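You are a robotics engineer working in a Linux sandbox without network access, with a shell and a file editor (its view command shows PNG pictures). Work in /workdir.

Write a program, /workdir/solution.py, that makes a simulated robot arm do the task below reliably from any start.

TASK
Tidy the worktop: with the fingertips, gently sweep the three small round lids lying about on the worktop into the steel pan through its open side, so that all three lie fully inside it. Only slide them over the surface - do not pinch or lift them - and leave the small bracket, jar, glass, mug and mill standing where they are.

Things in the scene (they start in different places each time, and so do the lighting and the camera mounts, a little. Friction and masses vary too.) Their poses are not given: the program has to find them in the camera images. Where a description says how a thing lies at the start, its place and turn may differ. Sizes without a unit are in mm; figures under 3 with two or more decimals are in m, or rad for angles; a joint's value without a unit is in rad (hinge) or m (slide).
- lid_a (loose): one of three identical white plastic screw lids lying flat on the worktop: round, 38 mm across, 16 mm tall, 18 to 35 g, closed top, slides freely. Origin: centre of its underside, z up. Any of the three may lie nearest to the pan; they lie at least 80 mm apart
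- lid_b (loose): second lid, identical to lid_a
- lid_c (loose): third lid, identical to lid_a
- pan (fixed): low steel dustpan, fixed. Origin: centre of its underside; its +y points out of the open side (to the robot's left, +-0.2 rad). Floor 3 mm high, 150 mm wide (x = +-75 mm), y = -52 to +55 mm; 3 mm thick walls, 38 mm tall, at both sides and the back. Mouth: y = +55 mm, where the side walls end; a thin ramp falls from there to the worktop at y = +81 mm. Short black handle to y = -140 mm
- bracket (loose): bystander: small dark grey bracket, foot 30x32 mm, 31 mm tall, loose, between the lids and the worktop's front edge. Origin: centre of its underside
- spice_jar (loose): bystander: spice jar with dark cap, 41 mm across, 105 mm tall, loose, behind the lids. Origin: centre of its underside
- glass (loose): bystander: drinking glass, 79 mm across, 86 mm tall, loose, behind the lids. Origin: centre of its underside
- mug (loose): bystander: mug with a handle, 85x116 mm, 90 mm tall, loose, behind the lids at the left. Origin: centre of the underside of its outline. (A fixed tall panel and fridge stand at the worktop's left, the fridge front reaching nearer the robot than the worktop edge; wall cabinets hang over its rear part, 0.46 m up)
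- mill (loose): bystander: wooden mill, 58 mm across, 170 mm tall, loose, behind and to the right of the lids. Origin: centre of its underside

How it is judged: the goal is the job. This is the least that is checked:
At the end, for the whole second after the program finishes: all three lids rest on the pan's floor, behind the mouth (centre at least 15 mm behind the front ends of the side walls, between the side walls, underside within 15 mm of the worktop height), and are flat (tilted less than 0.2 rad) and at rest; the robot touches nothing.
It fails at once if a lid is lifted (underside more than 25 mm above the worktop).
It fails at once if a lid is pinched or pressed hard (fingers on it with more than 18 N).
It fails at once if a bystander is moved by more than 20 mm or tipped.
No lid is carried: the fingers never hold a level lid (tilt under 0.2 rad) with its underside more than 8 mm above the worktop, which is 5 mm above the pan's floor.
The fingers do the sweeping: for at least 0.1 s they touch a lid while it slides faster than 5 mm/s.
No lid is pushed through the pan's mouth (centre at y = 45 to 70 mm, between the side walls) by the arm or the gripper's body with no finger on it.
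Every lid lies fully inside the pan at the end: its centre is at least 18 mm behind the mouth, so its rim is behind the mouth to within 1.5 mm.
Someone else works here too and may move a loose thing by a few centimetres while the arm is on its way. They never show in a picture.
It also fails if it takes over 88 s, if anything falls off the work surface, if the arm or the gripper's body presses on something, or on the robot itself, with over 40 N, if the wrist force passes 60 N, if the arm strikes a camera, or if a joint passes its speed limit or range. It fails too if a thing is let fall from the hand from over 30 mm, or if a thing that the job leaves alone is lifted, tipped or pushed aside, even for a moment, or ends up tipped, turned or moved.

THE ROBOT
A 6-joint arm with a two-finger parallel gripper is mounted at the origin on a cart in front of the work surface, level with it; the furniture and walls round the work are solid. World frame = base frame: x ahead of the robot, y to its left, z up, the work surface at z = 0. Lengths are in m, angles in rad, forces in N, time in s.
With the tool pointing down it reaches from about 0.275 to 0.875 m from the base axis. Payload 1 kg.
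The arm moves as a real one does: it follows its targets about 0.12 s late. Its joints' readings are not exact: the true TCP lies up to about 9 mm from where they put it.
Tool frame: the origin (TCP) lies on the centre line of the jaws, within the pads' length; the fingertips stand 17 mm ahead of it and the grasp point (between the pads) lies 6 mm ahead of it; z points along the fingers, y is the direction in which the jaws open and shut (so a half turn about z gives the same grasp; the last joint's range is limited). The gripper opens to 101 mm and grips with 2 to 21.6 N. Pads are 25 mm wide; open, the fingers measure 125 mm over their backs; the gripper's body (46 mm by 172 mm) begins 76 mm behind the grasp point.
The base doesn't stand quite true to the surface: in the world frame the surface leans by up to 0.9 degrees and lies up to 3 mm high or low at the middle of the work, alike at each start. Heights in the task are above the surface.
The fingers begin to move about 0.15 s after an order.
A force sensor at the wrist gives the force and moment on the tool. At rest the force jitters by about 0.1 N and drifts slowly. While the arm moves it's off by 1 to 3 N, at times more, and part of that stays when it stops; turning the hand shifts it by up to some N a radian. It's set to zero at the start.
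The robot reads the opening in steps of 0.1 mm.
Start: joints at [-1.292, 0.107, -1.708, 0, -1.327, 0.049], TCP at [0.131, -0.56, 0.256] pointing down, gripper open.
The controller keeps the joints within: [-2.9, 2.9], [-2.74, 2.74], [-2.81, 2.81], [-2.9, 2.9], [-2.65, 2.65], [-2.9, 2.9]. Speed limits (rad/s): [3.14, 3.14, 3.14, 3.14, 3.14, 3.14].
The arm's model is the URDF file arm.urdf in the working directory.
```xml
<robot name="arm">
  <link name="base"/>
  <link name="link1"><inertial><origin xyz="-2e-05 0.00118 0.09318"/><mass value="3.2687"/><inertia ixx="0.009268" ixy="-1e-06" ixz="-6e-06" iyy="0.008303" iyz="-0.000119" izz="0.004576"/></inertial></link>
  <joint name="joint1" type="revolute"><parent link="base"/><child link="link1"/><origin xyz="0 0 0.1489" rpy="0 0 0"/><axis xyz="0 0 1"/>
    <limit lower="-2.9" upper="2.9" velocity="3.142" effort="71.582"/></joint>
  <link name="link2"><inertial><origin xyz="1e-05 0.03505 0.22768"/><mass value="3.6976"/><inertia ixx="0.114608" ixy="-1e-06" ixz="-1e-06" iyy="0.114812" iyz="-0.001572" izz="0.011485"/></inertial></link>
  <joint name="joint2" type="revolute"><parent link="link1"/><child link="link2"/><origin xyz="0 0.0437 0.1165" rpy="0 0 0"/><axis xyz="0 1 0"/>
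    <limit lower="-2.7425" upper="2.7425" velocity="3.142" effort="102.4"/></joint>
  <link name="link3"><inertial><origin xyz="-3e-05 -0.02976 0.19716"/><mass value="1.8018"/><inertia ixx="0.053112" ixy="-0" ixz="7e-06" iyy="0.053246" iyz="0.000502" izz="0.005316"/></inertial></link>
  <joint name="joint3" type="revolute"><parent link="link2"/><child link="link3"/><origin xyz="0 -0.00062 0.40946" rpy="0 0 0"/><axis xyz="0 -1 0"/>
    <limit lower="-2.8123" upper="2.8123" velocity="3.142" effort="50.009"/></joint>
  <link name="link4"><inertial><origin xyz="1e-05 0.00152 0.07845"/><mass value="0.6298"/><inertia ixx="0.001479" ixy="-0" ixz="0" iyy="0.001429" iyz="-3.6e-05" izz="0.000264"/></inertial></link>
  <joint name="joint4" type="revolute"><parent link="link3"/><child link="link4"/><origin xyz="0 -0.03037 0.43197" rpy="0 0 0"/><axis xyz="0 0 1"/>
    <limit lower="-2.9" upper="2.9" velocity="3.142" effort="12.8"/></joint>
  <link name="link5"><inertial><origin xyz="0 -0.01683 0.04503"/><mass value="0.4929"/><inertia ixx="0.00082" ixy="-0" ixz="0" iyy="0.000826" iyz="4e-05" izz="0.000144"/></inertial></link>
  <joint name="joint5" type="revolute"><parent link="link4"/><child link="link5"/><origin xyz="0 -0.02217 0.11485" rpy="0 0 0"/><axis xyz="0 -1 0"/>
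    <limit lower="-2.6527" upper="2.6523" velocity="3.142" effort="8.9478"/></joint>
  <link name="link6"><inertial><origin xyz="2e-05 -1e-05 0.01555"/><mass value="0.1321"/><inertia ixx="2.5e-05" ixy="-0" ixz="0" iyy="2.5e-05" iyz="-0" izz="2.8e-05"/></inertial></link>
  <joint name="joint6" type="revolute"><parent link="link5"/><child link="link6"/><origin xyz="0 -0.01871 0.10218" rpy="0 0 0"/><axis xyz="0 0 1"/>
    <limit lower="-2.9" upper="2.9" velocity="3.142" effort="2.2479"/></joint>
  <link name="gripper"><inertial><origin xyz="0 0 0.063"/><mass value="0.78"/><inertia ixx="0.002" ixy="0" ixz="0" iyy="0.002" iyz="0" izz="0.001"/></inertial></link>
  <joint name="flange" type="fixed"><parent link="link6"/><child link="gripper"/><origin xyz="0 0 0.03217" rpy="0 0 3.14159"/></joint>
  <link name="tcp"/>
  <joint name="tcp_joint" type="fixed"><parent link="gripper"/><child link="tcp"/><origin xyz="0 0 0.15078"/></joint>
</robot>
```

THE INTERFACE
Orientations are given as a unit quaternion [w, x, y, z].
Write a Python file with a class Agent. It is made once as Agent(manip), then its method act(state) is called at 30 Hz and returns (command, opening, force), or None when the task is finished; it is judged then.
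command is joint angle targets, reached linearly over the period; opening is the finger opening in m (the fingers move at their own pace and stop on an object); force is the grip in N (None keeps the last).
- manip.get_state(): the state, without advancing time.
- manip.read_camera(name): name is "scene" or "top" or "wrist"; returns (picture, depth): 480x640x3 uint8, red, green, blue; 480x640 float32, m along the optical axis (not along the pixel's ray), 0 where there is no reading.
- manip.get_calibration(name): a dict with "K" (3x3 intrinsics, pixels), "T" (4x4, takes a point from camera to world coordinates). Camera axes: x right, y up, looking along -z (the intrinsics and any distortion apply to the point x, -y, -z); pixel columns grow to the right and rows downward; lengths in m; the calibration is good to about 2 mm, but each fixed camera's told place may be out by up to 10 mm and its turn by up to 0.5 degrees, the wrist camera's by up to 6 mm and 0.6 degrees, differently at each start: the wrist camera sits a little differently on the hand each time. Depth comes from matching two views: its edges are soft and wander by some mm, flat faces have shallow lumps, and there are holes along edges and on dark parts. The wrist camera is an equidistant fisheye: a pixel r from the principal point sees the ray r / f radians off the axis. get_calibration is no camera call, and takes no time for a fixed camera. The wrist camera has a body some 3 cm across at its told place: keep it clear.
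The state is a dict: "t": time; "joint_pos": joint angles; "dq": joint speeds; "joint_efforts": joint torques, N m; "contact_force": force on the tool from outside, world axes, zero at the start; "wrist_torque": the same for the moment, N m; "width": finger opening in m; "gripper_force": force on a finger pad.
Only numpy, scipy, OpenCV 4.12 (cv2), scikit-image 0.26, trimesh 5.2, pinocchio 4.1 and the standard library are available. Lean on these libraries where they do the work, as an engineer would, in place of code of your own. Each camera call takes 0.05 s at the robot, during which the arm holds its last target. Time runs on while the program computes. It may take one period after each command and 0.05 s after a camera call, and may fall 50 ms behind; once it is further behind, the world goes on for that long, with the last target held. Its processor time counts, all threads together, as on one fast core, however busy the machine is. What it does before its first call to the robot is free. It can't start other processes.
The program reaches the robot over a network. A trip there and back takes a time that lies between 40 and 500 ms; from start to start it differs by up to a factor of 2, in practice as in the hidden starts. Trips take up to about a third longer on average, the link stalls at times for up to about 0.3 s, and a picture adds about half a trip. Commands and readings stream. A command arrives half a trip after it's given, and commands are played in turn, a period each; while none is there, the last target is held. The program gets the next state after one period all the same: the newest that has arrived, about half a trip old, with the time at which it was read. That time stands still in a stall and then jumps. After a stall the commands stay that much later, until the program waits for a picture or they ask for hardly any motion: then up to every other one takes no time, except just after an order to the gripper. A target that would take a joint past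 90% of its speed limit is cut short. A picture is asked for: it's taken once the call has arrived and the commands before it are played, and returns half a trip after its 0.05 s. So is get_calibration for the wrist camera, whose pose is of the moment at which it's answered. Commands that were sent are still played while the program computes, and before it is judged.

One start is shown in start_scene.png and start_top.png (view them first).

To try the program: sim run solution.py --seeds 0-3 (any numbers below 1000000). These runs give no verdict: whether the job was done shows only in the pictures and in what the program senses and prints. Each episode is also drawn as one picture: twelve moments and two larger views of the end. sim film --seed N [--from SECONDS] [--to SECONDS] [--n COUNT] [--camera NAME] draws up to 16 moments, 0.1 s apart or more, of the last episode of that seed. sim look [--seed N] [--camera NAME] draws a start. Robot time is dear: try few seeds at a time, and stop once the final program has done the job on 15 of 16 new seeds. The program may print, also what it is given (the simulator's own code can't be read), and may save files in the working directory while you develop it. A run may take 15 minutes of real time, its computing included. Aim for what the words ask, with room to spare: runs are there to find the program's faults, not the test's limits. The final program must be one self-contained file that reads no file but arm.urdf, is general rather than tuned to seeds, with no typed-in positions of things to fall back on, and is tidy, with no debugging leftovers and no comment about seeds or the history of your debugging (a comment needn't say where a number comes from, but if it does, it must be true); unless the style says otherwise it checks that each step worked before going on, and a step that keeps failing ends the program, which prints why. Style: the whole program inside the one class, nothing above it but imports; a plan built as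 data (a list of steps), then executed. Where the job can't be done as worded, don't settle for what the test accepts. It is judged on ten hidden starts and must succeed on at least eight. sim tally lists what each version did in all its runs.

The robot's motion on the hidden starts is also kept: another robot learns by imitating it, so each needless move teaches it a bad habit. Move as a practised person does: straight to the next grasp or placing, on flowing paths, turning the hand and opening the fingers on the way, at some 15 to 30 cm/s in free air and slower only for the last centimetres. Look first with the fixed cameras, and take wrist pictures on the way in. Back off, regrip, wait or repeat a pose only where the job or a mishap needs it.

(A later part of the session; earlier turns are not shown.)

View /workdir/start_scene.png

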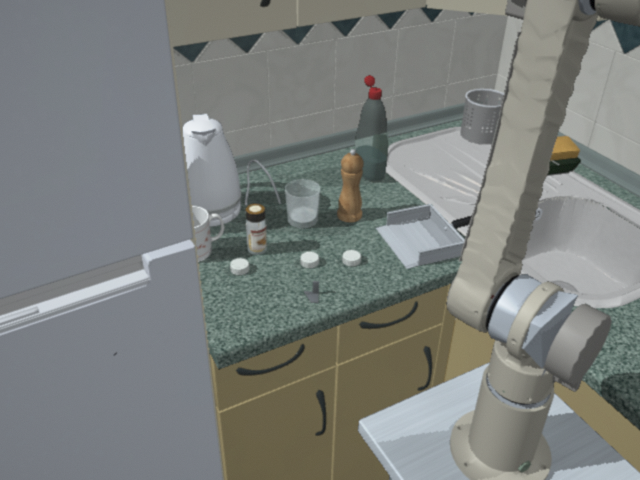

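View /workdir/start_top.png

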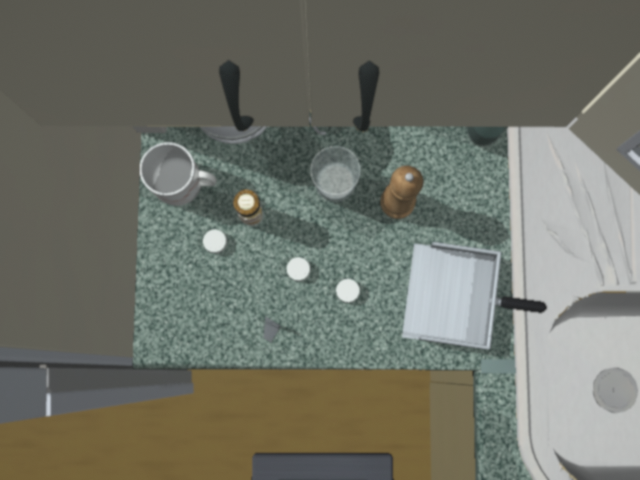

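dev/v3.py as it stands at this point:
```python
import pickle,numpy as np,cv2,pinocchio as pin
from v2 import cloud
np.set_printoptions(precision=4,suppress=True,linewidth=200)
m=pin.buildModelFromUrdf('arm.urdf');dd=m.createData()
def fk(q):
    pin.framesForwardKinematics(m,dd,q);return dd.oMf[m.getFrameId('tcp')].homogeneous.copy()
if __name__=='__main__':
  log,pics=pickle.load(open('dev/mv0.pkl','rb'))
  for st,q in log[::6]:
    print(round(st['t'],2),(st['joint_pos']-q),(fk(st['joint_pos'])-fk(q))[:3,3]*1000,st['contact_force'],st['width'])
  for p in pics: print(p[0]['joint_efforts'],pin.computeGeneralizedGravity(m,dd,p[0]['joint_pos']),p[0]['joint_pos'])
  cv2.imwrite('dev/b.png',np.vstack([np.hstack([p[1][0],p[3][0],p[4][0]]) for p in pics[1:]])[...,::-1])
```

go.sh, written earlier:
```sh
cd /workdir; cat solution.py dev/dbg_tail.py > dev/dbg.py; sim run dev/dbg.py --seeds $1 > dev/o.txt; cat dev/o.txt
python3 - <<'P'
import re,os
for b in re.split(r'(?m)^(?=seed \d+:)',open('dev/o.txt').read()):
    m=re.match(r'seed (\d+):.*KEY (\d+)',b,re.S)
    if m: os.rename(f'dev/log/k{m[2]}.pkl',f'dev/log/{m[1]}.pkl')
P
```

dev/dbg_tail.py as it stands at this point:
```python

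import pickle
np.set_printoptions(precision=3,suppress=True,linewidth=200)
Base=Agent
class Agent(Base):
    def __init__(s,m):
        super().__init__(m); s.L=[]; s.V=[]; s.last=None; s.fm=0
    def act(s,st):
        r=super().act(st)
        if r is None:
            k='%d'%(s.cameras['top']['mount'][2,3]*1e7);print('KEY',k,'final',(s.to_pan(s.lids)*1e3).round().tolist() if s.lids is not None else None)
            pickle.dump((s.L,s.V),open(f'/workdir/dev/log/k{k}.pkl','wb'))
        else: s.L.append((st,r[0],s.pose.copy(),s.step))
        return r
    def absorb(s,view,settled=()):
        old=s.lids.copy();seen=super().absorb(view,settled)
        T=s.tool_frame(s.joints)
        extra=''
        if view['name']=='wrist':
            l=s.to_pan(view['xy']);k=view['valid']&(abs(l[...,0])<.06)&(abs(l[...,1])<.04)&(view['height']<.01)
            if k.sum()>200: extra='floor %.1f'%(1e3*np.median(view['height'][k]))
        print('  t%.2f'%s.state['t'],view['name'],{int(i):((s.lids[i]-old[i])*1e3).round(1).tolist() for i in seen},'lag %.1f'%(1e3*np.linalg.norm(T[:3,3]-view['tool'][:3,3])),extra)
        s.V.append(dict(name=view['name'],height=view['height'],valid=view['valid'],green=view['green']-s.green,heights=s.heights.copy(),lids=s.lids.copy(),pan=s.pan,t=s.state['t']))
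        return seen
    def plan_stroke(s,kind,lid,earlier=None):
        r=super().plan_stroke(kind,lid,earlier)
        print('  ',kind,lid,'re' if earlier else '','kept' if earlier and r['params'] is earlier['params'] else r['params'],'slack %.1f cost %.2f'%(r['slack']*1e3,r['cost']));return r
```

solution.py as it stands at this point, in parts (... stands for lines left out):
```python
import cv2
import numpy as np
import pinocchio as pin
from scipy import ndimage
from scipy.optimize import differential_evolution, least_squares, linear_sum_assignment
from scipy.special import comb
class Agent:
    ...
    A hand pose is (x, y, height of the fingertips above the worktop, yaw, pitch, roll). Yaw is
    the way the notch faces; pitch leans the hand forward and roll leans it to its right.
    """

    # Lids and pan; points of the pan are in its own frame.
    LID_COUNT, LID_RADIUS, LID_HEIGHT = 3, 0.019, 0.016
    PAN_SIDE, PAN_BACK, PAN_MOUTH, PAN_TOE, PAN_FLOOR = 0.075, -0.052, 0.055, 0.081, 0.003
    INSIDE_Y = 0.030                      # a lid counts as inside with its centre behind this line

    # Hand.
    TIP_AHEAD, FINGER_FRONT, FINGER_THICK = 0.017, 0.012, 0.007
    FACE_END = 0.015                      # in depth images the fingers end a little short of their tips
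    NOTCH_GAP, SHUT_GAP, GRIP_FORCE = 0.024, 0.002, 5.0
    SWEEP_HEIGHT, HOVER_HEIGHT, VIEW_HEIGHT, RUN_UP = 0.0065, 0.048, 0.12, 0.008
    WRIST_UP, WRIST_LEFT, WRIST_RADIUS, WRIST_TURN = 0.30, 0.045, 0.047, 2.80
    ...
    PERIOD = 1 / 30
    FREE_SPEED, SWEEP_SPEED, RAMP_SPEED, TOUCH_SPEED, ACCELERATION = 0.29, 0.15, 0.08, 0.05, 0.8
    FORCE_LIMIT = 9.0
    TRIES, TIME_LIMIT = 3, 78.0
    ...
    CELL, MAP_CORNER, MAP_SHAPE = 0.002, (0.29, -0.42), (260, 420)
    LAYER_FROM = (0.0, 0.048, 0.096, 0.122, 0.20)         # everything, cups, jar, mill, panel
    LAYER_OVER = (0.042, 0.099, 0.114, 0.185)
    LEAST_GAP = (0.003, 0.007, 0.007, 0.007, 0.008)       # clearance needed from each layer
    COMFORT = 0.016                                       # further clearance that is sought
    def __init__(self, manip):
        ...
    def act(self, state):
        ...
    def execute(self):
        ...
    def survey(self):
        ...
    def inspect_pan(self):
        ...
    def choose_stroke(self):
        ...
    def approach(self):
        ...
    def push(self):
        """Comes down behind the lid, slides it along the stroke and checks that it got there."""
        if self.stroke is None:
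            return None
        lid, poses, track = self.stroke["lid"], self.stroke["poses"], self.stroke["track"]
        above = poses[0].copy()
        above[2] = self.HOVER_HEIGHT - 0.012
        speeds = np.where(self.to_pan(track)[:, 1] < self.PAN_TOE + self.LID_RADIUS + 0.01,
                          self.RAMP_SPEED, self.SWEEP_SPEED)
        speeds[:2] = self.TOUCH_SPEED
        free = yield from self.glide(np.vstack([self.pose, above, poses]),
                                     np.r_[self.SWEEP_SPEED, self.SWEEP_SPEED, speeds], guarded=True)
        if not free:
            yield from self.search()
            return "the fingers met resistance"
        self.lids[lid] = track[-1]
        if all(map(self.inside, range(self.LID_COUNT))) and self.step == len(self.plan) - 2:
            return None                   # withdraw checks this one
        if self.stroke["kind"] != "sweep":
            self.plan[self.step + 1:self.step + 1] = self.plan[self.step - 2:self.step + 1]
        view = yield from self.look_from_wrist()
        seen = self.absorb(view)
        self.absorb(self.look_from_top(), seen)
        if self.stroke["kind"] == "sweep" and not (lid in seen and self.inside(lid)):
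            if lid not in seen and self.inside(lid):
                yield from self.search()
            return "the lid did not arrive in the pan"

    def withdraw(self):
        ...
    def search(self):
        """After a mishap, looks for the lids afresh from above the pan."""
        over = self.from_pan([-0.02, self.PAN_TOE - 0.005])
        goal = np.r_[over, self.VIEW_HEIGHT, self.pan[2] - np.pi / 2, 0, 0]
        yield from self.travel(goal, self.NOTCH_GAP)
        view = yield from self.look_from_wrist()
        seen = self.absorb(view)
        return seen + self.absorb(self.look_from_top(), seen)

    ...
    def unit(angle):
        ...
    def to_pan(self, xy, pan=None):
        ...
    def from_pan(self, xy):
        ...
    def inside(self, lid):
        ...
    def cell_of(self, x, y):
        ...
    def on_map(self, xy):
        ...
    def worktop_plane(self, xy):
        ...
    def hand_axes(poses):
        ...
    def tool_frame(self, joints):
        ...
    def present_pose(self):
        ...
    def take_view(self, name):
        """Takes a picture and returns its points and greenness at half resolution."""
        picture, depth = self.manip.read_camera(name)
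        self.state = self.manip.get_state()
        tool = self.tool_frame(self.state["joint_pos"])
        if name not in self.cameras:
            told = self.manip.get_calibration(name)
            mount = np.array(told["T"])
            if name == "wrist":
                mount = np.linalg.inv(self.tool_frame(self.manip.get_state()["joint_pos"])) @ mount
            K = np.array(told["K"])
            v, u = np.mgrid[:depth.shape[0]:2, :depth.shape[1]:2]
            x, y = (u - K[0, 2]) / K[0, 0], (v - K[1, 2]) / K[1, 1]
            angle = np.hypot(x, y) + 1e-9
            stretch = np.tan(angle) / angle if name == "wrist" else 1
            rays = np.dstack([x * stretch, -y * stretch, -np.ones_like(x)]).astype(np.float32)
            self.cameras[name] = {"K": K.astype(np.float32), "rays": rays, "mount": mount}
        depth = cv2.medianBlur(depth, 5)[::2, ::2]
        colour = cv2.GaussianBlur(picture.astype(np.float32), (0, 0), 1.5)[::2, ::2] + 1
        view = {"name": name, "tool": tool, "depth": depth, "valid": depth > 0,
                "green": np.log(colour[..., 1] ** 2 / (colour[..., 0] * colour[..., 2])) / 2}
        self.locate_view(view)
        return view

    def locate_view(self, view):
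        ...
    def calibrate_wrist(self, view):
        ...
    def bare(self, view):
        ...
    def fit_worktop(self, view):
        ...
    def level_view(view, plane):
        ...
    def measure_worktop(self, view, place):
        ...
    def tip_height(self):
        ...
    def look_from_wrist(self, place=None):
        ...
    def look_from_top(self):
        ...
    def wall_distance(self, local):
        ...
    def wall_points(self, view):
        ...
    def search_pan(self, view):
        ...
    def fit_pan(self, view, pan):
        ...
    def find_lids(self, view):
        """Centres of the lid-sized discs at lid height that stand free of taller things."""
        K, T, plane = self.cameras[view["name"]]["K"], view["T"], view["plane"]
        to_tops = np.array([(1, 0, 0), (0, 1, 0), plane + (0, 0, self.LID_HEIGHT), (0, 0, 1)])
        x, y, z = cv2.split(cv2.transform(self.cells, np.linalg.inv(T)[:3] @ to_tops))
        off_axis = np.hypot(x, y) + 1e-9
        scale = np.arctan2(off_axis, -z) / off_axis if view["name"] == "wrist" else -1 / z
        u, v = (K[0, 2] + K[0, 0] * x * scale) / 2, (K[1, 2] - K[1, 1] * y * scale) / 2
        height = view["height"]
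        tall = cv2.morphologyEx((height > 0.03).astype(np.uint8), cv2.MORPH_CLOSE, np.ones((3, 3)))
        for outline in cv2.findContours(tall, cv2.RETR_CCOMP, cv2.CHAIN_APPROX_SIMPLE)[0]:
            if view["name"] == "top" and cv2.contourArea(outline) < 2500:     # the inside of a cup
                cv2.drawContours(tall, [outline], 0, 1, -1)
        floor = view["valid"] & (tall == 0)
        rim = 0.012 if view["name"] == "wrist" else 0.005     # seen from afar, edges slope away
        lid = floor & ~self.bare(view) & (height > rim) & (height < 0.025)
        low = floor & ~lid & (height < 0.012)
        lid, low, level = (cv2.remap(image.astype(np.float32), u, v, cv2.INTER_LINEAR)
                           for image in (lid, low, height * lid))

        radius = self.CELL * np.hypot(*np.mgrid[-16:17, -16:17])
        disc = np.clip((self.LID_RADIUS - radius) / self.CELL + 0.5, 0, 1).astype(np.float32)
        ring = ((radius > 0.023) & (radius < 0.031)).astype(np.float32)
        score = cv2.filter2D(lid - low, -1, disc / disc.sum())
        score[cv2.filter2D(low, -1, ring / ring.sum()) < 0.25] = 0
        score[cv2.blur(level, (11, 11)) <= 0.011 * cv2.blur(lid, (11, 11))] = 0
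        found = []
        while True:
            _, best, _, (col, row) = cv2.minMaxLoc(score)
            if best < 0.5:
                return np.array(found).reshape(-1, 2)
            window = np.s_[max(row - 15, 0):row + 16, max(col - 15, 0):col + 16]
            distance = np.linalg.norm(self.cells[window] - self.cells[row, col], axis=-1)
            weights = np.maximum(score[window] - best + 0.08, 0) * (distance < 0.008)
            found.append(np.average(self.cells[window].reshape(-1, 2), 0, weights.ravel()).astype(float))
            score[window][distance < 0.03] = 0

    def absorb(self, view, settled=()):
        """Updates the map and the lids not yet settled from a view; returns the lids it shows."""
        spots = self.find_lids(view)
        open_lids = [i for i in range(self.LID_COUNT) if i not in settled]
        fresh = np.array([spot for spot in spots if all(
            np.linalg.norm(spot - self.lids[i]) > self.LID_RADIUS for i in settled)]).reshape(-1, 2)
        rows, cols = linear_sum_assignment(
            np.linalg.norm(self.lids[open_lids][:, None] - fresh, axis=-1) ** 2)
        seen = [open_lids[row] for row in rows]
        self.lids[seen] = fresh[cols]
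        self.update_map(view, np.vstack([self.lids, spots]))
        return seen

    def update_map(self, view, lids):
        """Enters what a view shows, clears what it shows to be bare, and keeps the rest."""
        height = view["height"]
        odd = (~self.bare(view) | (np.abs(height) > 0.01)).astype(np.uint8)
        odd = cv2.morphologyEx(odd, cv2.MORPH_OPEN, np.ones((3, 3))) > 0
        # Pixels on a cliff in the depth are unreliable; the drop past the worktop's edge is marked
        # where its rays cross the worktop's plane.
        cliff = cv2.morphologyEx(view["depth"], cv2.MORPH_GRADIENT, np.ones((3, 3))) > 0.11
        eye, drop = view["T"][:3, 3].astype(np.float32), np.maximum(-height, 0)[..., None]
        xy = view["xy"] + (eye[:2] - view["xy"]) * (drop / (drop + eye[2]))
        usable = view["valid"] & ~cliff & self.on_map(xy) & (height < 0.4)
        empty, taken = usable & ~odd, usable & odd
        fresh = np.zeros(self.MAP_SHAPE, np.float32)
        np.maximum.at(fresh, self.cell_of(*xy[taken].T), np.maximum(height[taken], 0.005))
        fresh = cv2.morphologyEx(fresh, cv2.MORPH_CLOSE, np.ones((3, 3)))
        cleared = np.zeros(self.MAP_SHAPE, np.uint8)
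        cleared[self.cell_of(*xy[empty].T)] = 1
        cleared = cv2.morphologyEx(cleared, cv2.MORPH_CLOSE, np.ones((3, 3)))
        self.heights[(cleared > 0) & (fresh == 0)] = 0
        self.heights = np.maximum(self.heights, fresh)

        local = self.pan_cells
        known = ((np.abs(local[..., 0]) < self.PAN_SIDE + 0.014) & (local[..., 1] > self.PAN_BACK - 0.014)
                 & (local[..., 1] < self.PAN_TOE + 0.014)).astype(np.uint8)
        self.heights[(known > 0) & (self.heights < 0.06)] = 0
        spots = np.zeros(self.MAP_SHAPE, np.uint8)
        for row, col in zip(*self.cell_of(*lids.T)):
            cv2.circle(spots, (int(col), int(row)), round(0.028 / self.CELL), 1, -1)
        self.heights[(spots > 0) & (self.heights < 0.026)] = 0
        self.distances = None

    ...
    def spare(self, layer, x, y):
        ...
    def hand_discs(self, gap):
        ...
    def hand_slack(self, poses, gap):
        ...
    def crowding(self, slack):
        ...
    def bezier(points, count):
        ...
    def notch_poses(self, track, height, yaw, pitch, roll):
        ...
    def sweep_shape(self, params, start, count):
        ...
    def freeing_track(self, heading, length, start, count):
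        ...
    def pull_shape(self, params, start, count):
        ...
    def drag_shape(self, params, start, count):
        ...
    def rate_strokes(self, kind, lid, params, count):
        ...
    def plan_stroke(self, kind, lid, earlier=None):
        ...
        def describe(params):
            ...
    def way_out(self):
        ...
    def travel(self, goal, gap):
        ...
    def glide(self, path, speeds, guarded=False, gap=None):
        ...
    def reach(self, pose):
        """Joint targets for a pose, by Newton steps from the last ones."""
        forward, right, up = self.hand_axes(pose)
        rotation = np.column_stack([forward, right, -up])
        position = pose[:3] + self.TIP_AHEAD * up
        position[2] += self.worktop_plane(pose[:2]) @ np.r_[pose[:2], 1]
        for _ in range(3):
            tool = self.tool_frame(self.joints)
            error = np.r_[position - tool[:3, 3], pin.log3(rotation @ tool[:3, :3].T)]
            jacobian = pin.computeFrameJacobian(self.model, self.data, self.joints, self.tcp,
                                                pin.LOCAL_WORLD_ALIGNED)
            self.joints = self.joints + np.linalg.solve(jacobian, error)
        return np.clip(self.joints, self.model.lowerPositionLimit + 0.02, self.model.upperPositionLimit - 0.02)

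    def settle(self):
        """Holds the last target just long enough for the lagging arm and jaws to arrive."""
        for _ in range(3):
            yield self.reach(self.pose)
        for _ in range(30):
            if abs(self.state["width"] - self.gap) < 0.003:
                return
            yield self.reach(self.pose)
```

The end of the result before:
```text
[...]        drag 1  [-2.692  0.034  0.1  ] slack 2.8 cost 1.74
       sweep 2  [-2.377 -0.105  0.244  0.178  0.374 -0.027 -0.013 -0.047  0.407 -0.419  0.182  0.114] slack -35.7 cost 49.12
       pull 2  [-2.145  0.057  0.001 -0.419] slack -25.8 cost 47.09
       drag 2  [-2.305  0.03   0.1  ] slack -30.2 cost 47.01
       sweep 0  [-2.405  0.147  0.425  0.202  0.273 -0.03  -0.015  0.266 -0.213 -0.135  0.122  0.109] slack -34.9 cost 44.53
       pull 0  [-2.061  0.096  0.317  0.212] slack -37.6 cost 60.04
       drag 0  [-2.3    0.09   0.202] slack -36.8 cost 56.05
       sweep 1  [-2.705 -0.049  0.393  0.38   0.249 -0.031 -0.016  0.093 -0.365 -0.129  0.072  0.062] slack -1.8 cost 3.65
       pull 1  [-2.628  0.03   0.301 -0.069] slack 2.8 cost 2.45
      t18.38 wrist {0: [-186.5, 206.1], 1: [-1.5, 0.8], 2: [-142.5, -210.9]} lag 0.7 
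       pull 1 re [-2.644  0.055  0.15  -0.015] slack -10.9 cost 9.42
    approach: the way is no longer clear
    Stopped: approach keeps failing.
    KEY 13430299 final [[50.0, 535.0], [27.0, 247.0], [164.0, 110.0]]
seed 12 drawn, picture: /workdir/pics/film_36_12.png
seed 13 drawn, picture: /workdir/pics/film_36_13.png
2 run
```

```bash
cd /workdir; cat > dev/show.py <<'E'
import sys,pickle,numpy as np,cv2
L,V=pickle.load(open(f'dev/log/{sys.argv[1]}.pkl','rb'))
idx=[int(i) for i in sys.argv[2:]] or range(len(V))
rows=[]
for i in idx:
    v=V[i]
    h=cv2.applyColorMap(np.clip((v['height']+.005)/.045*255,0,255).astype('u1'),cv2.COLORMAP_TURBO);h[~v['valid']]//=3
    g=cv2.applyColorMap(np.clip((v['green']+.2)/.3*255,0,255).astype('u1'),cv2.COLORMAP_TURBO);g[v['green']<-.05]//=2
    m=np.zeros(v['heights'].shape+(3,),'u1')
    for lo,c in zip((0,.048,.096,.122,.2),[(90,90,90),(0,140,0),(200,100,0),(0,200,200),(0,0,220)]): m[v['heights']>lo]=c
    for l in v['lids']: cv2.circle(m,(int((l[1]+.42)/.002),int((l[0]-.29)/.002)),9,(255,255,255))
    m=m[::-1,::-1][10:250,:340].copy();cv2.putText(m,'%d %.1f'%(i,v['t']),(5,15),0,.5,(255,255,255))
    rows.append(np.hstack([h,g,m]))
if len(rows)%2: rows.append(rows[0]*0)
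cv2.imwrite('dev/a.png',np.vstack([np.hstack(rows[i:i+2]) for i in range(0,len(rows),2)]))
E
python3 dev/show.py 12
```

View /workdir/dev/a.png

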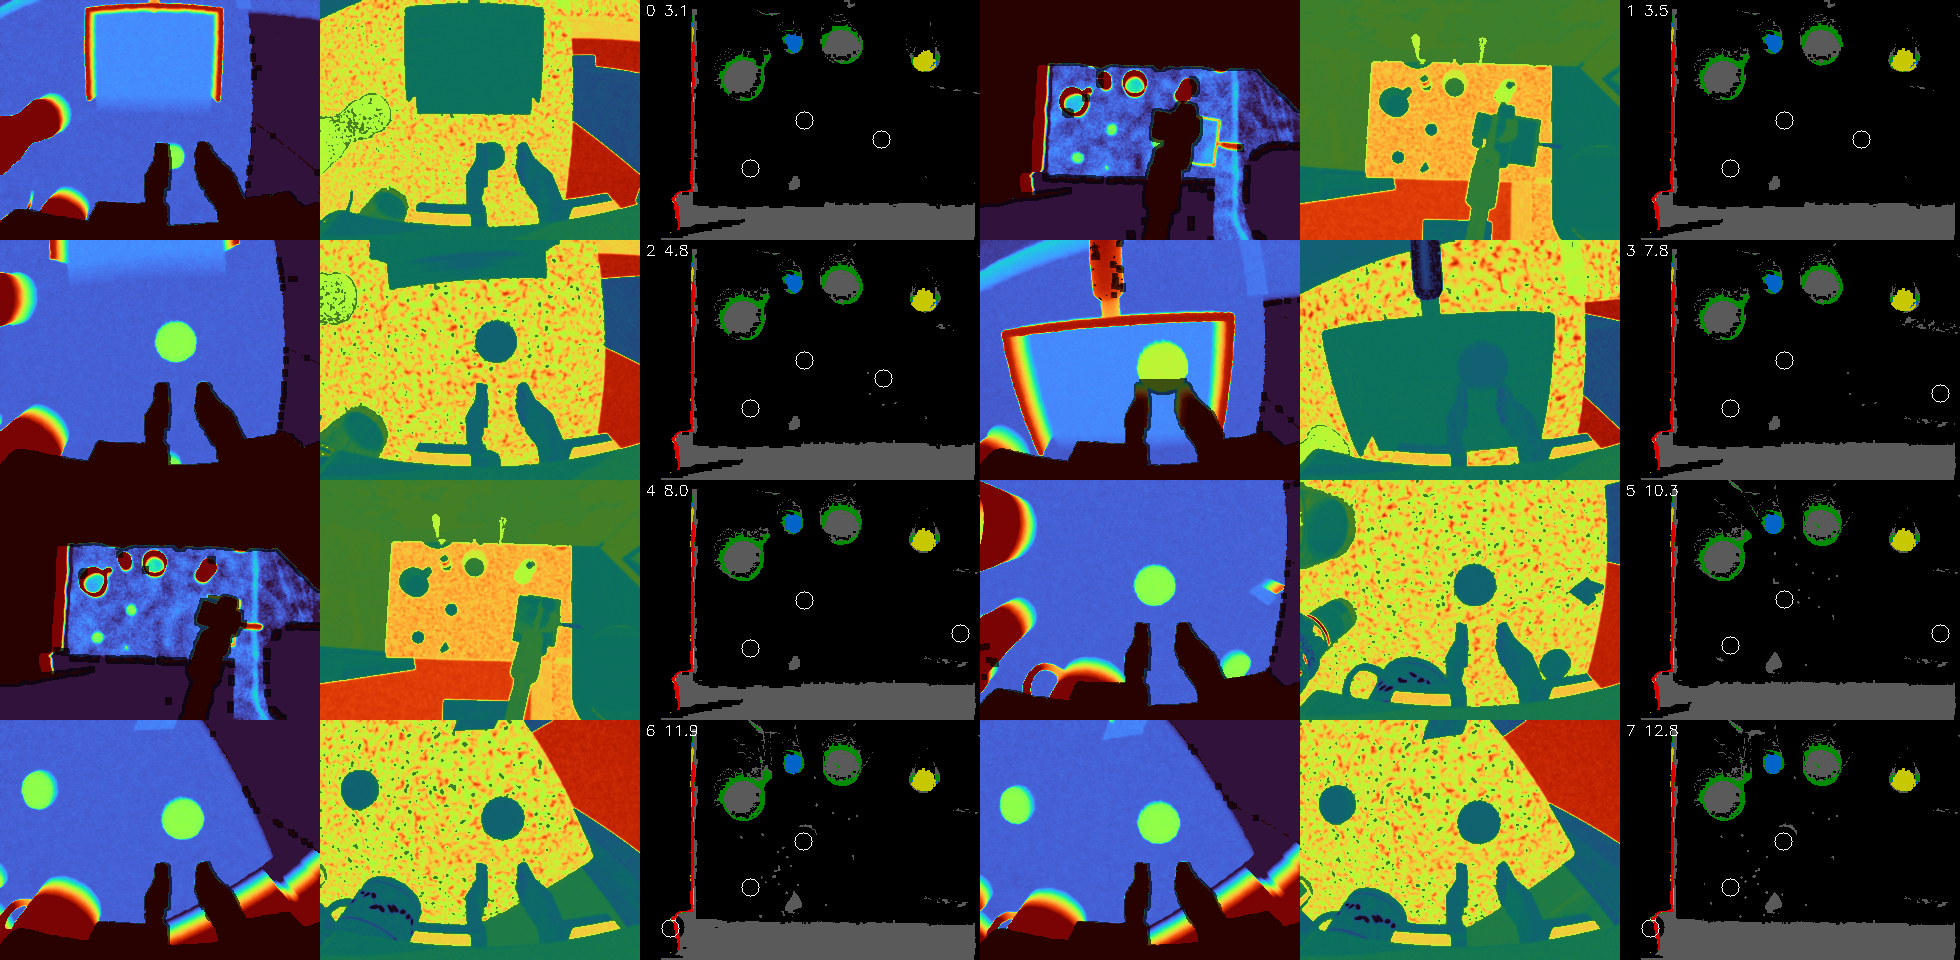

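```bash
cd /workdir; python3 - <<'E'
s=open('solution.py').read()
def rep(a,b):
    global s
    assert s.count(a)==1,a
    s=s.replace(a,b)
def between(a,b,new):
    global s
    i=s.index(a);j=s.index(b,i);s=s[:i]+new+s[j:]
rep('''        colour = cv2.GaussianBlur(picture.astype(np.float32), (0, 0), 1.5)[::2, ::2] + 1
''','''        colour = cv2.pyrDown(picture.astype(np.float32) + 1)
        colour = cv2.GaussianBlur(colour, (0, 0), 2.0 if name == "wrist" else 0.6)
''')
between('        floor = view["valid"] & (tall == 0)','        radius = self.CELL','''        floor = view["valid"] & (tall == 0)
        if view["name"] == "wrist":
            lid, roughness = floor & (height > 0.012) & (height < 0.025), 0.0015
        else:                             # seen from afar a lid's edge slopes away, so colour outlines it
            lid, roughness = floor & ~self.bare(view) & (height > 0.005) & (height < 0.025), 0.004
        lid, other, level = (cv2.remap(image.astype(np.float32), u, v, cv2.INTER_NEAREST)
                             for image in (lid, floor & ~lid, height * lid))

''')
between('        score = cv2.filter2D(lid - low','        found = []','''        score = cv2.filter2D(lid - other, -1, disc / disc.sum())
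        score[cv2.filter2D(other, -1, ring / ring.sum()) < 0.25] = 0
        share = cv2.blur(lid, (11, 11)) + 1e-6
        mean, square = cv2.blur(level, (11, 11)) / share, cv2.blur(level ** 2, (11, 11)) / share
        score[(mean < 0.011) | (square - mean ** 2 > roughness ** 2)] = 0
''')
rep('"""Centres of the lid-sized discs at lid height that stand free of taller things."""','"""Centres of the flat, lid-sized discs that lie free at the height of a lid\'s top."""')
between('    def absorb','        self.update_map(view, np.vstack','''    def absorb(self, view, settled=(), astray=()):
        """Updates the map and the lids not yet settled from a view; returns the lids it shows.

        A lid is looked for near its last known place, unless it may have gone astray.
        """
        spots = self.find_lids(view)
        distance = np.linalg.norm(self.lids[:, None] - spots, axis=-1)
        distance[list(astray)] = np.minimum(distance[list(astray)], 0.99 * self.MATCH_RANGE)
        distance[:, np.any(distance[list(settled)] < self.LID_RADIUS, 0)] = np.inf
        distance[list(settled)] = np.inf
        seen = []
        for lid, spot in zip(*linear_sum_assignment(np.minimum(distance, self.MATCH_RANGE) ** 2)):
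            if distance[lid, spot] < self.MATCH_RANGE:
                self.lids[lid] = spots[spot]
                seen.append(lid)
''')
rep('''    INSIDE_Y = ''','''    MATCH_RANGE = 0.09
    INSIDE_Y = ''')
rep('self.absorb(self.look_from_top(), seen)\n        if','self.absorb(self.look_from_top(), seen, [lid])\n        if')
rep('seen + self.absorb(self.look_from_top(), seen)','seen + self.absorb(self.look_from_top(), seen, range(self.LID_COUNT))')
rep('''        odd = (~self.bare(view) | (np.abs(height) > 0.01)).astype(np.uint8)
''','''        foreign = ~self.bare(view) & ((height > 0.0015) | (view["name"] == "top"))
        odd = (foreign | (np.abs(height) > 0.01)).astype(np.uint8)
''')
rep('''        for _ in range(3):
            yield self.reach(self.pose)
        for _ in range(30)''','''        for _ in range(4):
            yield self.reach(self.pose)
        for _ in range(30)''')
open('solution.py','w').write(s)
s=open('dev/dbg_tail.py').read()
s=s.replace("settled=()):","*a):").replace("absorb(view,settled)","absorb(view,*a)")
open('dev/dbg_tail.py','w').write(s)
E
python3 dev/off.py | grep -v '^  ' | cut -c1-110 | grep -vc None;  bash dev/go.sh 12-13
```

```text
0
seed 12: ran (24.57 s, 0.7 s of it while the program computed)
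  peaks (forces smoothed over 0.04 s; joint_speed as a share of its limit): {'wrist_N': 1.85, 'joint_speed': 0.25}
  printed:
      t3.26 wrist {} lag 0.5 floor 3.0
      t3.64 top {0: [1.3, -1.1], 1: [0.2, -0.1]} lag 0.1 
       sweep 2  [-1.694  0.019  0.271  0.236  0.002 -0.034 -0.016 -0.081  0.099 -0.07   0.001  0.003] slack 11.8 cost -0.27
      t5.03 wrist {2: [2.3, -3.3]} lag 0.9 
       sweep 2 re kept slack 11.8 cost -0.28
      t8.20 wrist {2: [-0.2, 0.5]} lag 0.2 floor 3.0
      t8.41 top {0: [-2.0, 0.1], 1: [-0.0, 0.8]} lag 0.2 
       sweep 0  [-1.622  0.15   0.259  0.146  0.092  0.029 -0.015 -0.021  0.104  0.131  0.     0.004] slack 12.0 cost 0.99
      t10.73 wrist {0: [2.7, 0.2], 1: [4.8, -2.3]} lag 0.8 
       sweep 0 re kept slack 2.4 cost 1.49
      t14.96 wrist {0: [-0.4, 0.2], 2: [0.1, 0.6]} lag 0.3 floor 2.8
      t15.22 top {1: [-5.8, 1.7]} lag 0.3 
       sweep 1  [-1.284  0.048  0.302  0.153 -0.037 -0.003  0.016 -0.113 -0.081  0.22   0.115  0.   ] slack 14.9 cost 3.03
      t18.02 wrist {1: [3.2, -0.6]} lag 0.6 
       sweep 1 re kept slack 15.8 cost 3.02
      t23.21 wrist {0: [-0.8, 0.8], 1: [-1.4, 1.0], 2: [-0.5, 0.3]} lag 0.9 floor 2.5
    All lids lie inside the pan.
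    KEY 13631320 final [[27.0, -14.0], [-4.0, 17.0], [-35.0, -15.0]]
seed 13: ran (22.87 s, 0.7 s of it while the program computed)
  peaks (forces smoothed over 0.04 s; joint_speed as a share of its limit): {'wrist_N': 1.95, 'joint_speed': 0.33}; upsets: ['lid_a was moved 32 mm at 1.9 s']
  printed:
      t2.96 wrist {0: [-15.7, -31.0]} lag 0.4 floor 3.0
      t3.27 top {1: [0.0, 0.5], 2: [1.4, -0.8]} lag 0.1 
       sweep 0  [-1.311 -0.046  0.338  0.405 -0.01  -0.033 -0.016 -0.186 -0.009  0.036  0.153  0.   ] slack 11.3 cost -0.41
      t4.53 wrist {0: [-0.0, 1.8], 2: [0.2, -4.9]} lag 1.4 floor 3.0
       sweep 0 re [-1.416  0.011  0.447  0.143 -0.005 -0.034 -0.016 -0.393 -0.028 -0.053  0.074  0.   ] slack 9.8 cost -0.27
      t7.57 wrist {0: [-0.1, -0.2]} lag 0.1 floor 1.6
      t7.83 top {1: [-0.7, -0.2], 2: [-0.6, 4.9]} lag 0.1 
       sweep 2  [-1.779 -0.005  0.178  0.369  0.013  0.034 -0.016  0.141 -0.123  0.067  0.     0.084] slack 12.4 cost 0.69
      t9.93 wrist {2: [2.1, -0.7]} lag 0.8 
       sweep 2 re kept slack 1.0 cost 1.34
      t13.76 wrist {0: [0.6, 0.3], 2: [-0.1, 0.0]} lag 0.2 floor 1.7
      t13.93 top {1: [0.7, 0.3]} lag 0.2 
       sweep 1  [-1.513  0.027  0.097  0.34  -0.004  0.     0.013  0.017 -0.033  0.14   0.015  0.   ] slack 15.0 cost 2.56
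      t16.48 wrist {1: [3.7, 1.6]} lag 0.7 
       sweep 1 re kept slack 15.0 cost 2.57
      t21.49 wrist {0: [-1.3, 0.9], 1: [-1.0, 0.5], 2: [-1.2, 0.9]} lag 0.8 floor 1.9
    All lids lie inside the pan.
    KEY 13430299 final [[-34.0, -15.0], [-1.0, 13.0], [32.0, -15.0]]
seed 12 drawn, picture: /workdir/pics/film_38_12.png
seed 13 drawn, picture: /workdir/pics/film_38_13.png
2 run
```

View /workdir/pics/film_38_13.png

```bash
cd /workdir; python3 dev/show.py 13; cat > dev/tr.py <<'E'
import sys,pickle,numpy as np,cv2
sys.path.insert(0,'dev')
from v3 import fk
L,V=pickle.load(open(f'dev/log/{sys.argv[1]}.pkl','rb'))
t=np.array([l[0]['t'] for l in L]);T=np.array([fk(l[0]['joint_pos']) for l in L]);P=T[:,:3,3]+.017*T[:,:3,2]
F=np.array([l[0]['contact_force'] for l in L]);Q=np.array([l[0]['joint_pos'] for l in L])
k=np.r_[True,np.diff(t)>1e-4];t,P,F,Q=t[k],P[k],F[k],Q[k]
v=np.r_[0,np.linalg.norm(np.diff(P,axis=0),axis=1)/np.diff(t)]
im=np.full((900,1800,3),255,'u1')
def pl(y,y0,sc,c): cv2.polylines(im,[np.c_[t*1800/t[-1],y0-y*sc].astype('i4')],False,c,1);cv2.line(im,(0,y0),(1800,y0),(200,200,200))
pl(v,250,700,(255,0,0));pl(np.minimum(P[:,2],.07),550,4000,(0,120,0))
for i,c in enumerate([(0,0,255),(0,160,0),(255,0,0)]): pl(F[:,i],680,20,c)
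pl(Q[:,5],890,50,(0,0,0))
for s in range(int(t[-1])+1): cv2.putText(im,str(s),(int(s*1800/t[-1]),270),0,.4,(0,0,0))
cv2.imwrite('dev/b.png',im)
E
python3 dev/tr.py 13
```

View /workdir/dev/a.png

View /workdir/dev/b.png

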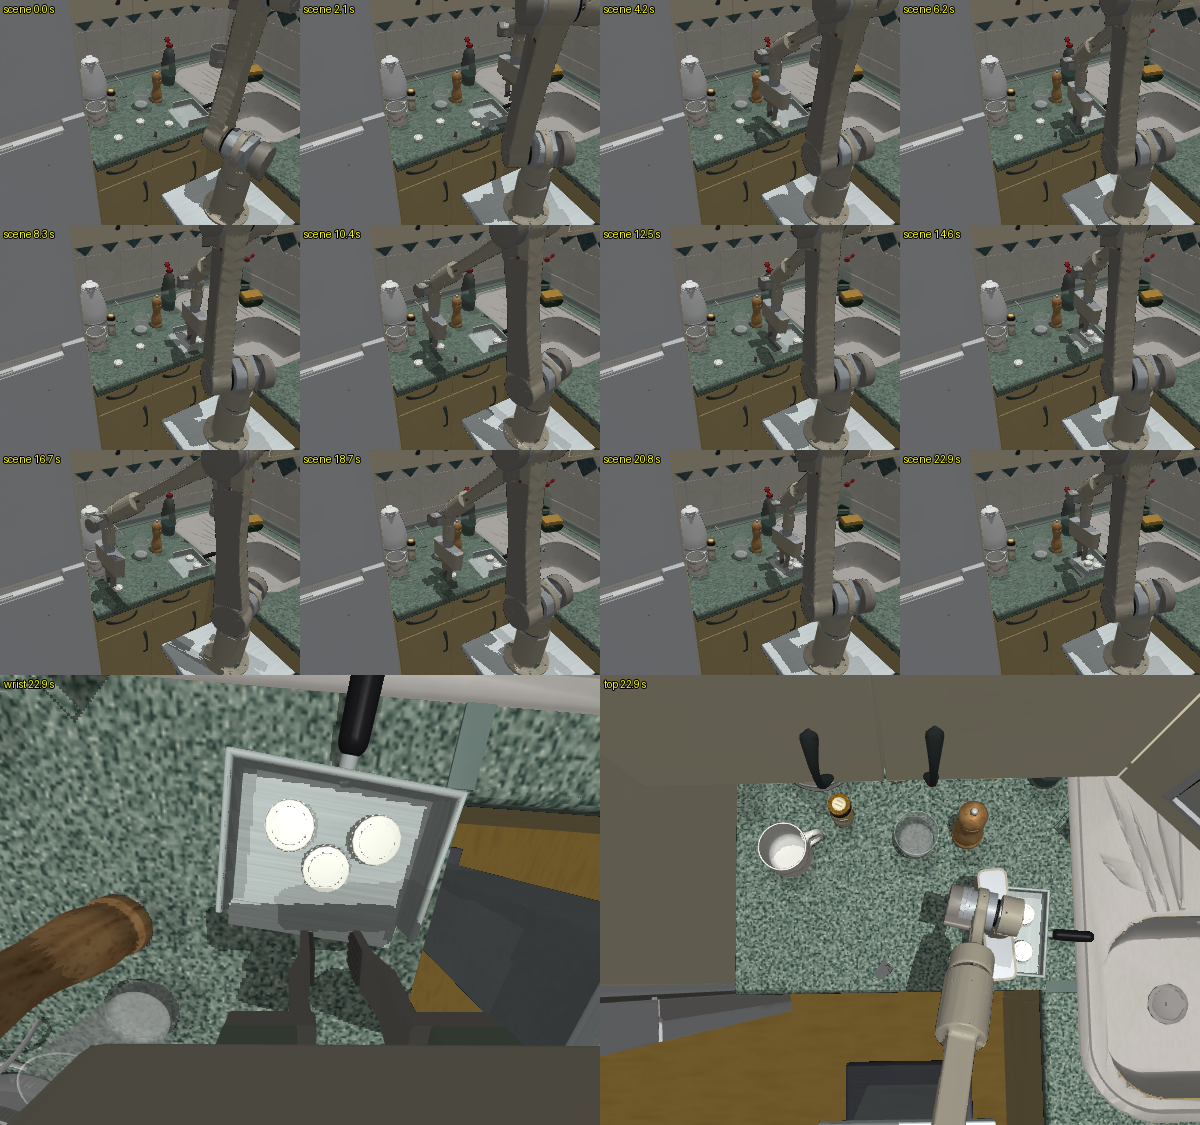

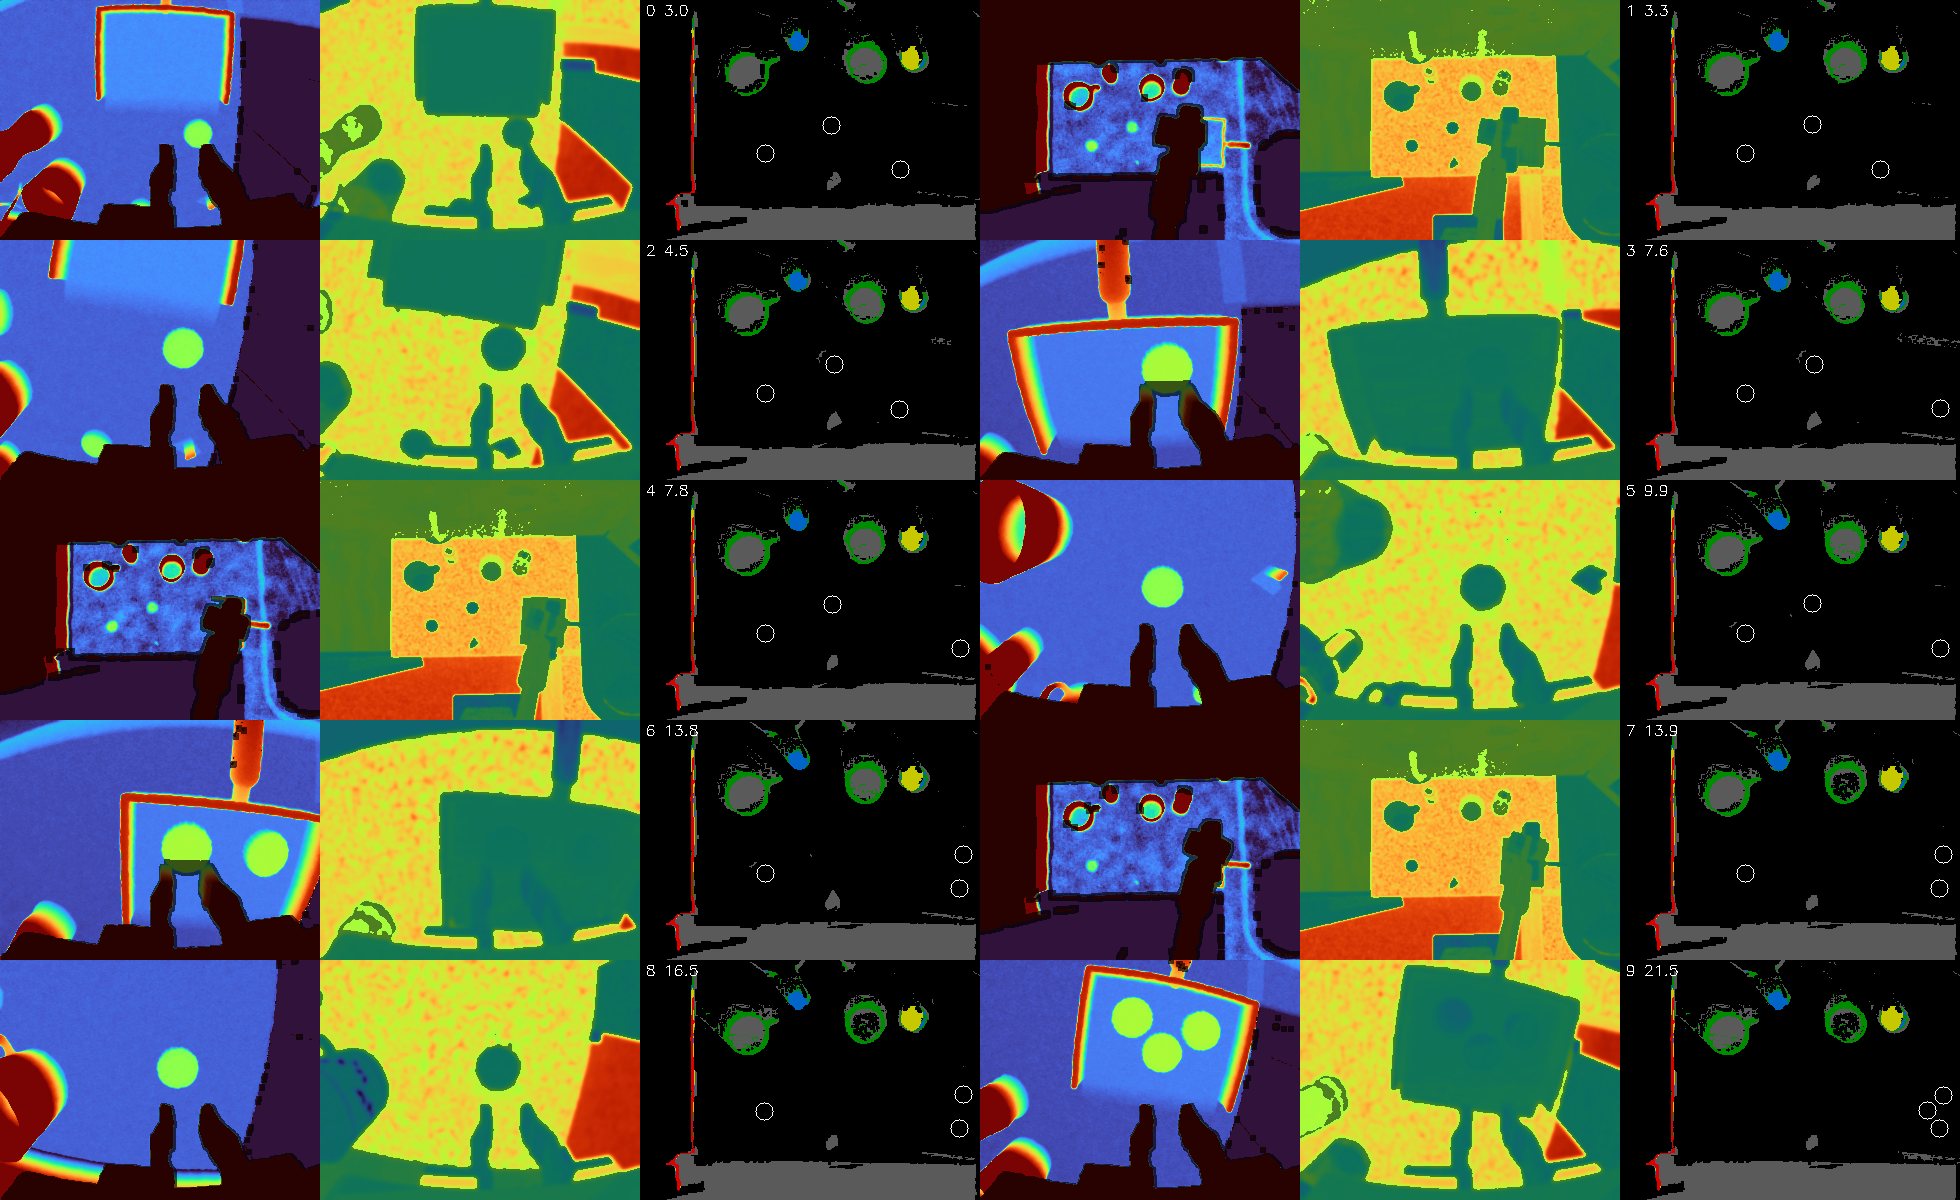

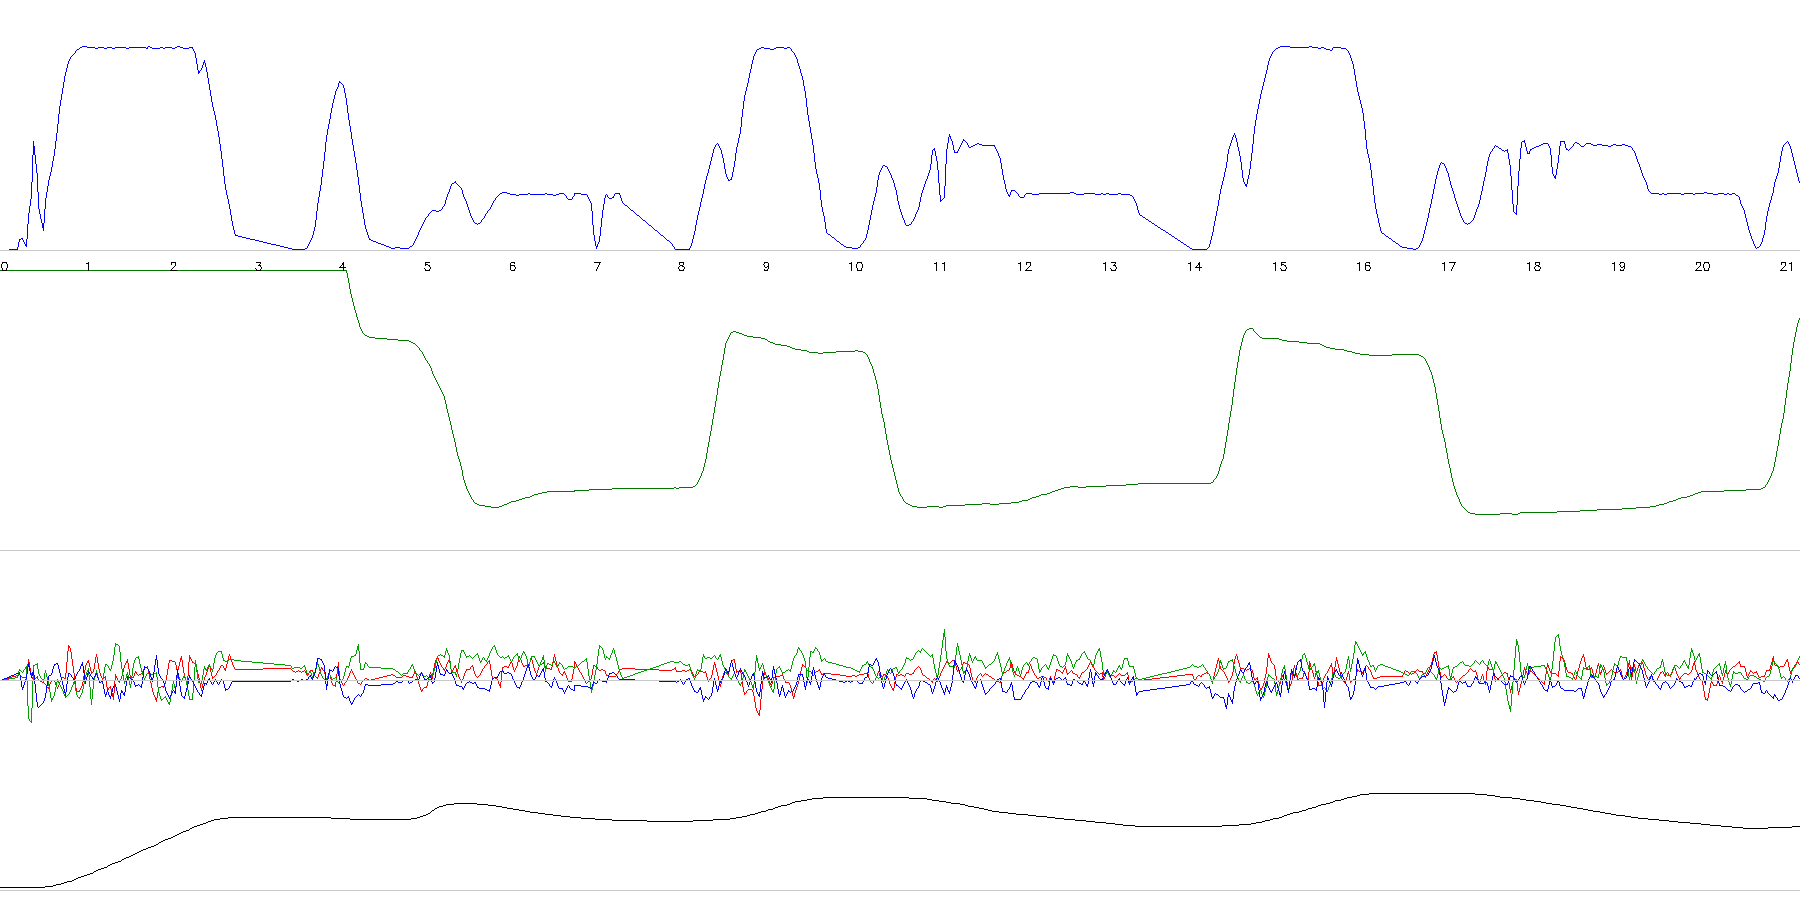

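```bash
cd /workdir; python3 - <<'E'
import sys,pickle,numpy as np
sys.path.insert(0,'dev')
from v3 import fk
for s in (12,13):
  L,V=pickle.load(open(f'dev/log/{s}.pkl','rb'))
  for st,q,p,_ in L[:16]: print(round(st['t'],3),fk(st['joint_pos'])[:3,3],fk(q)[:3,3],st['joint_pos'])
E
```

```text
0.0 [ 0.1299 -0.5539  0.2424] [ 0.1299 -0.5535  0.2424] [-1.2921  0.1164 -1.7219  0.0025 -1.3265  0.049 ]
0.317 [ 0.1298 -0.5535  0.2417] [ 0.1302 -0.5532  0.2424] [-1.2922  0.1169 -1.7226  0.0026 -1.3267  0.049 ]
0.35 [ 0.1299 -0.5537  0.2421] [ 0.1307 -0.5526  0.2422] [-1.2921  0.1166 -1.7222  0.0026 -1.3266  0.049 ]
0.392 [ 0.13   -0.554   0.2426] [ 0.1316 -0.5515  0.242 ] [-1.2921  0.1162 -1.7217  0.0025 -1.3265  0.049 ]
0.425 [ 0.13   -0.554   0.2426] [ 0.133  -0.5499  0.2416] [-1.2921  0.1162 -1.7216  0.0026 -1.3265  0.049 ]
0.45 [ 0.1299 -0.5539  0.2425] [ 0.135  -0.5476  0.241 ] [-1.2921  0.1163 -1.7219  0.0025 -1.3264  0.049 ]
0.475 [ 0.13   -0.5544  0.2419] [ 0.1376 -0.5447  0.2403] [-1.2922  0.1158 -1.7236  0.0024 -1.3225  0.0491]
0.525 [ 0.1294 -0.5532  0.2386] [ 0.1407 -0.5411  0.2394] [-1.292   0.111  -1.7351  0.0012 -1.3101  0.0502]
0.558 [ 0.1289 -0.5493  0.2357] [ 0.1444 -0.5368  0.2384] [-1.2913  0.1085 -1.7432  0.0019 -1.3116  0.0513]
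0.592 [ 0.1292 -0.5478  0.2332] [ 0.1487 -0.5318  0.2372] [-1.2902  0.1072 -1.7494  0.0021 -1.3071  0.053 ]
0.608 [ 0.1295 -0.5475  0.2325] [ 0.1536 -0.5262  0.2358] [-1.2895  0.1068 -1.7512  0.0021 -1.3049  0.0541]
0.658 [ 0.1307 -0.547   0.2328] [ 0.1589 -0.5201  0.2343] [-1.2866  0.1029 -1.755   0.001  -1.3006  0.0594]
0.692 [ 0.1321 -0.546   0.2344] [ 0.1647 -0.5135  0.2327] [-1.2833  0.0977 -1.7573  0.0002 -1.2999  0.0647]
0.725 [ 0.1346 -0.5449  0.2363] [ 0.1707 -0.5065  0.231 ] [-1.2784  0.0917 -1.7602 -0.0001 -1.2979  0.0714]
0.758 [ 0.1377 -0.5431  0.2378] [ 0.1769 -0.4994  0.2292] [-1.2725  0.0858 -1.7637  0.0006 -1.2962  0.0783]
0.792 [ 0.1406 -0.541   0.2384] [ 0.1831 -0.4923  0.2275] [-1.2662  0.0801 -1.7687  0.0002 -1.294   0.0871]
0.0 [ 0.1299 -0.5539  0.2424] [ 0.1299 -0.5531  0.2419] [-1.2921  0.1164 -1.7219  0.0025 -1.3265  0.049 ]
0.208 [ 0.13   -0.554   0.2426] [ 0.1301 -0.5528  0.2418] [-1.2921  0.1162 -1.7217  0.0025 -1.3265  0.049 ]
0.233 [ 0.13   -0.5538  0.2423] [ 0.1306 -0.5522  0.2417] [-1.292   0.1165 -1.722   0.0026 -1.3266  0.049 ]
0.267 [ 0.1299 -0.5536  0.2418] [ 0.1315 -0.5512  0.2414] [-1.2921  0.1168 -1.7225  0.0027 -1.3267  0.049 ]
0.308 [ 0.1298 -0.5536  0.2416] [ 0.1329 -0.5495  0.241 ] [-1.2922  0.1168 -1.7229  0.0026 -1.326   0.049 ]
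0.342 [ 0.1299 -0.5549  0.2408] [ 0.1348 -0.5471  0.2404] [-1.2922  0.1144 -1.7271  0.0018 -1.3156  0.0496]
0.375 [ 0.1295 -0.5533  0.2388] [ 0.1372 -0.5441  0.2397] [-1.2919  0.1104 -1.7353  0.0011 -1.3093  0.0503]
0.4 [ 0.129  -0.5502  0.2367] [ 0.1403 -0.5404  0.2388] [-1.2914  0.1082 -1.7416  0.0017 -1.311   0.0511]
0.442 [ 0.1292 -0.5477  0.2332] [ 0.1438 -0.536   0.2377] [-1.29    0.1064 -1.7502  0.0021 -1.3062  0.0529]
0.458 [ 0.1295 -0.5473  0.2323] [ 0.1479 -0.5309  0.2365] [-1.2894  0.1061 -1.7524  0.0021 -1.3039  0.054 ]
0.508 [ 0.1306 -0.5464  0.232 ] [ 0.1526 -0.5251  0.2351] [-1.2866  0.1023 -1.7569  0.001  -1.2997  0.059 ]
0.542 [ 0.1319 -0.5453  0.2335] [ 0.1578 -0.5188  0.2335] [-1.2833  0.0971 -1.7597  0.0003 -1.2989  0.0641]
0.575 [ 0.1343 -0.5441  0.2354] [ 0.1633 -0.512   0.2319] [-1.2785  0.0909 -1.7628 -0.0001 -1.2967  0.0707]
0.608 [ 0.1374 -0.5424  0.2369] [ 0.169  -0.5048  0.2301] [-1.2722  0.0841 -1.7672 -0.0001 -1.2937  0.079 ]
0.642 [ 0.1409 -0.5393  0.2374] [ 0.175  -0.4975  0.2284] [-1.2647  0.0767 -1.7741 -0.0001 -1.2915  0.0891]
0.675 [ 0.1445 -0.5349  0.237 ] [ 0.1809 -0.4902  0.2266] [-1.256   0.0686 -1.7835 -0.0001 -1.2896  0.1009]
```

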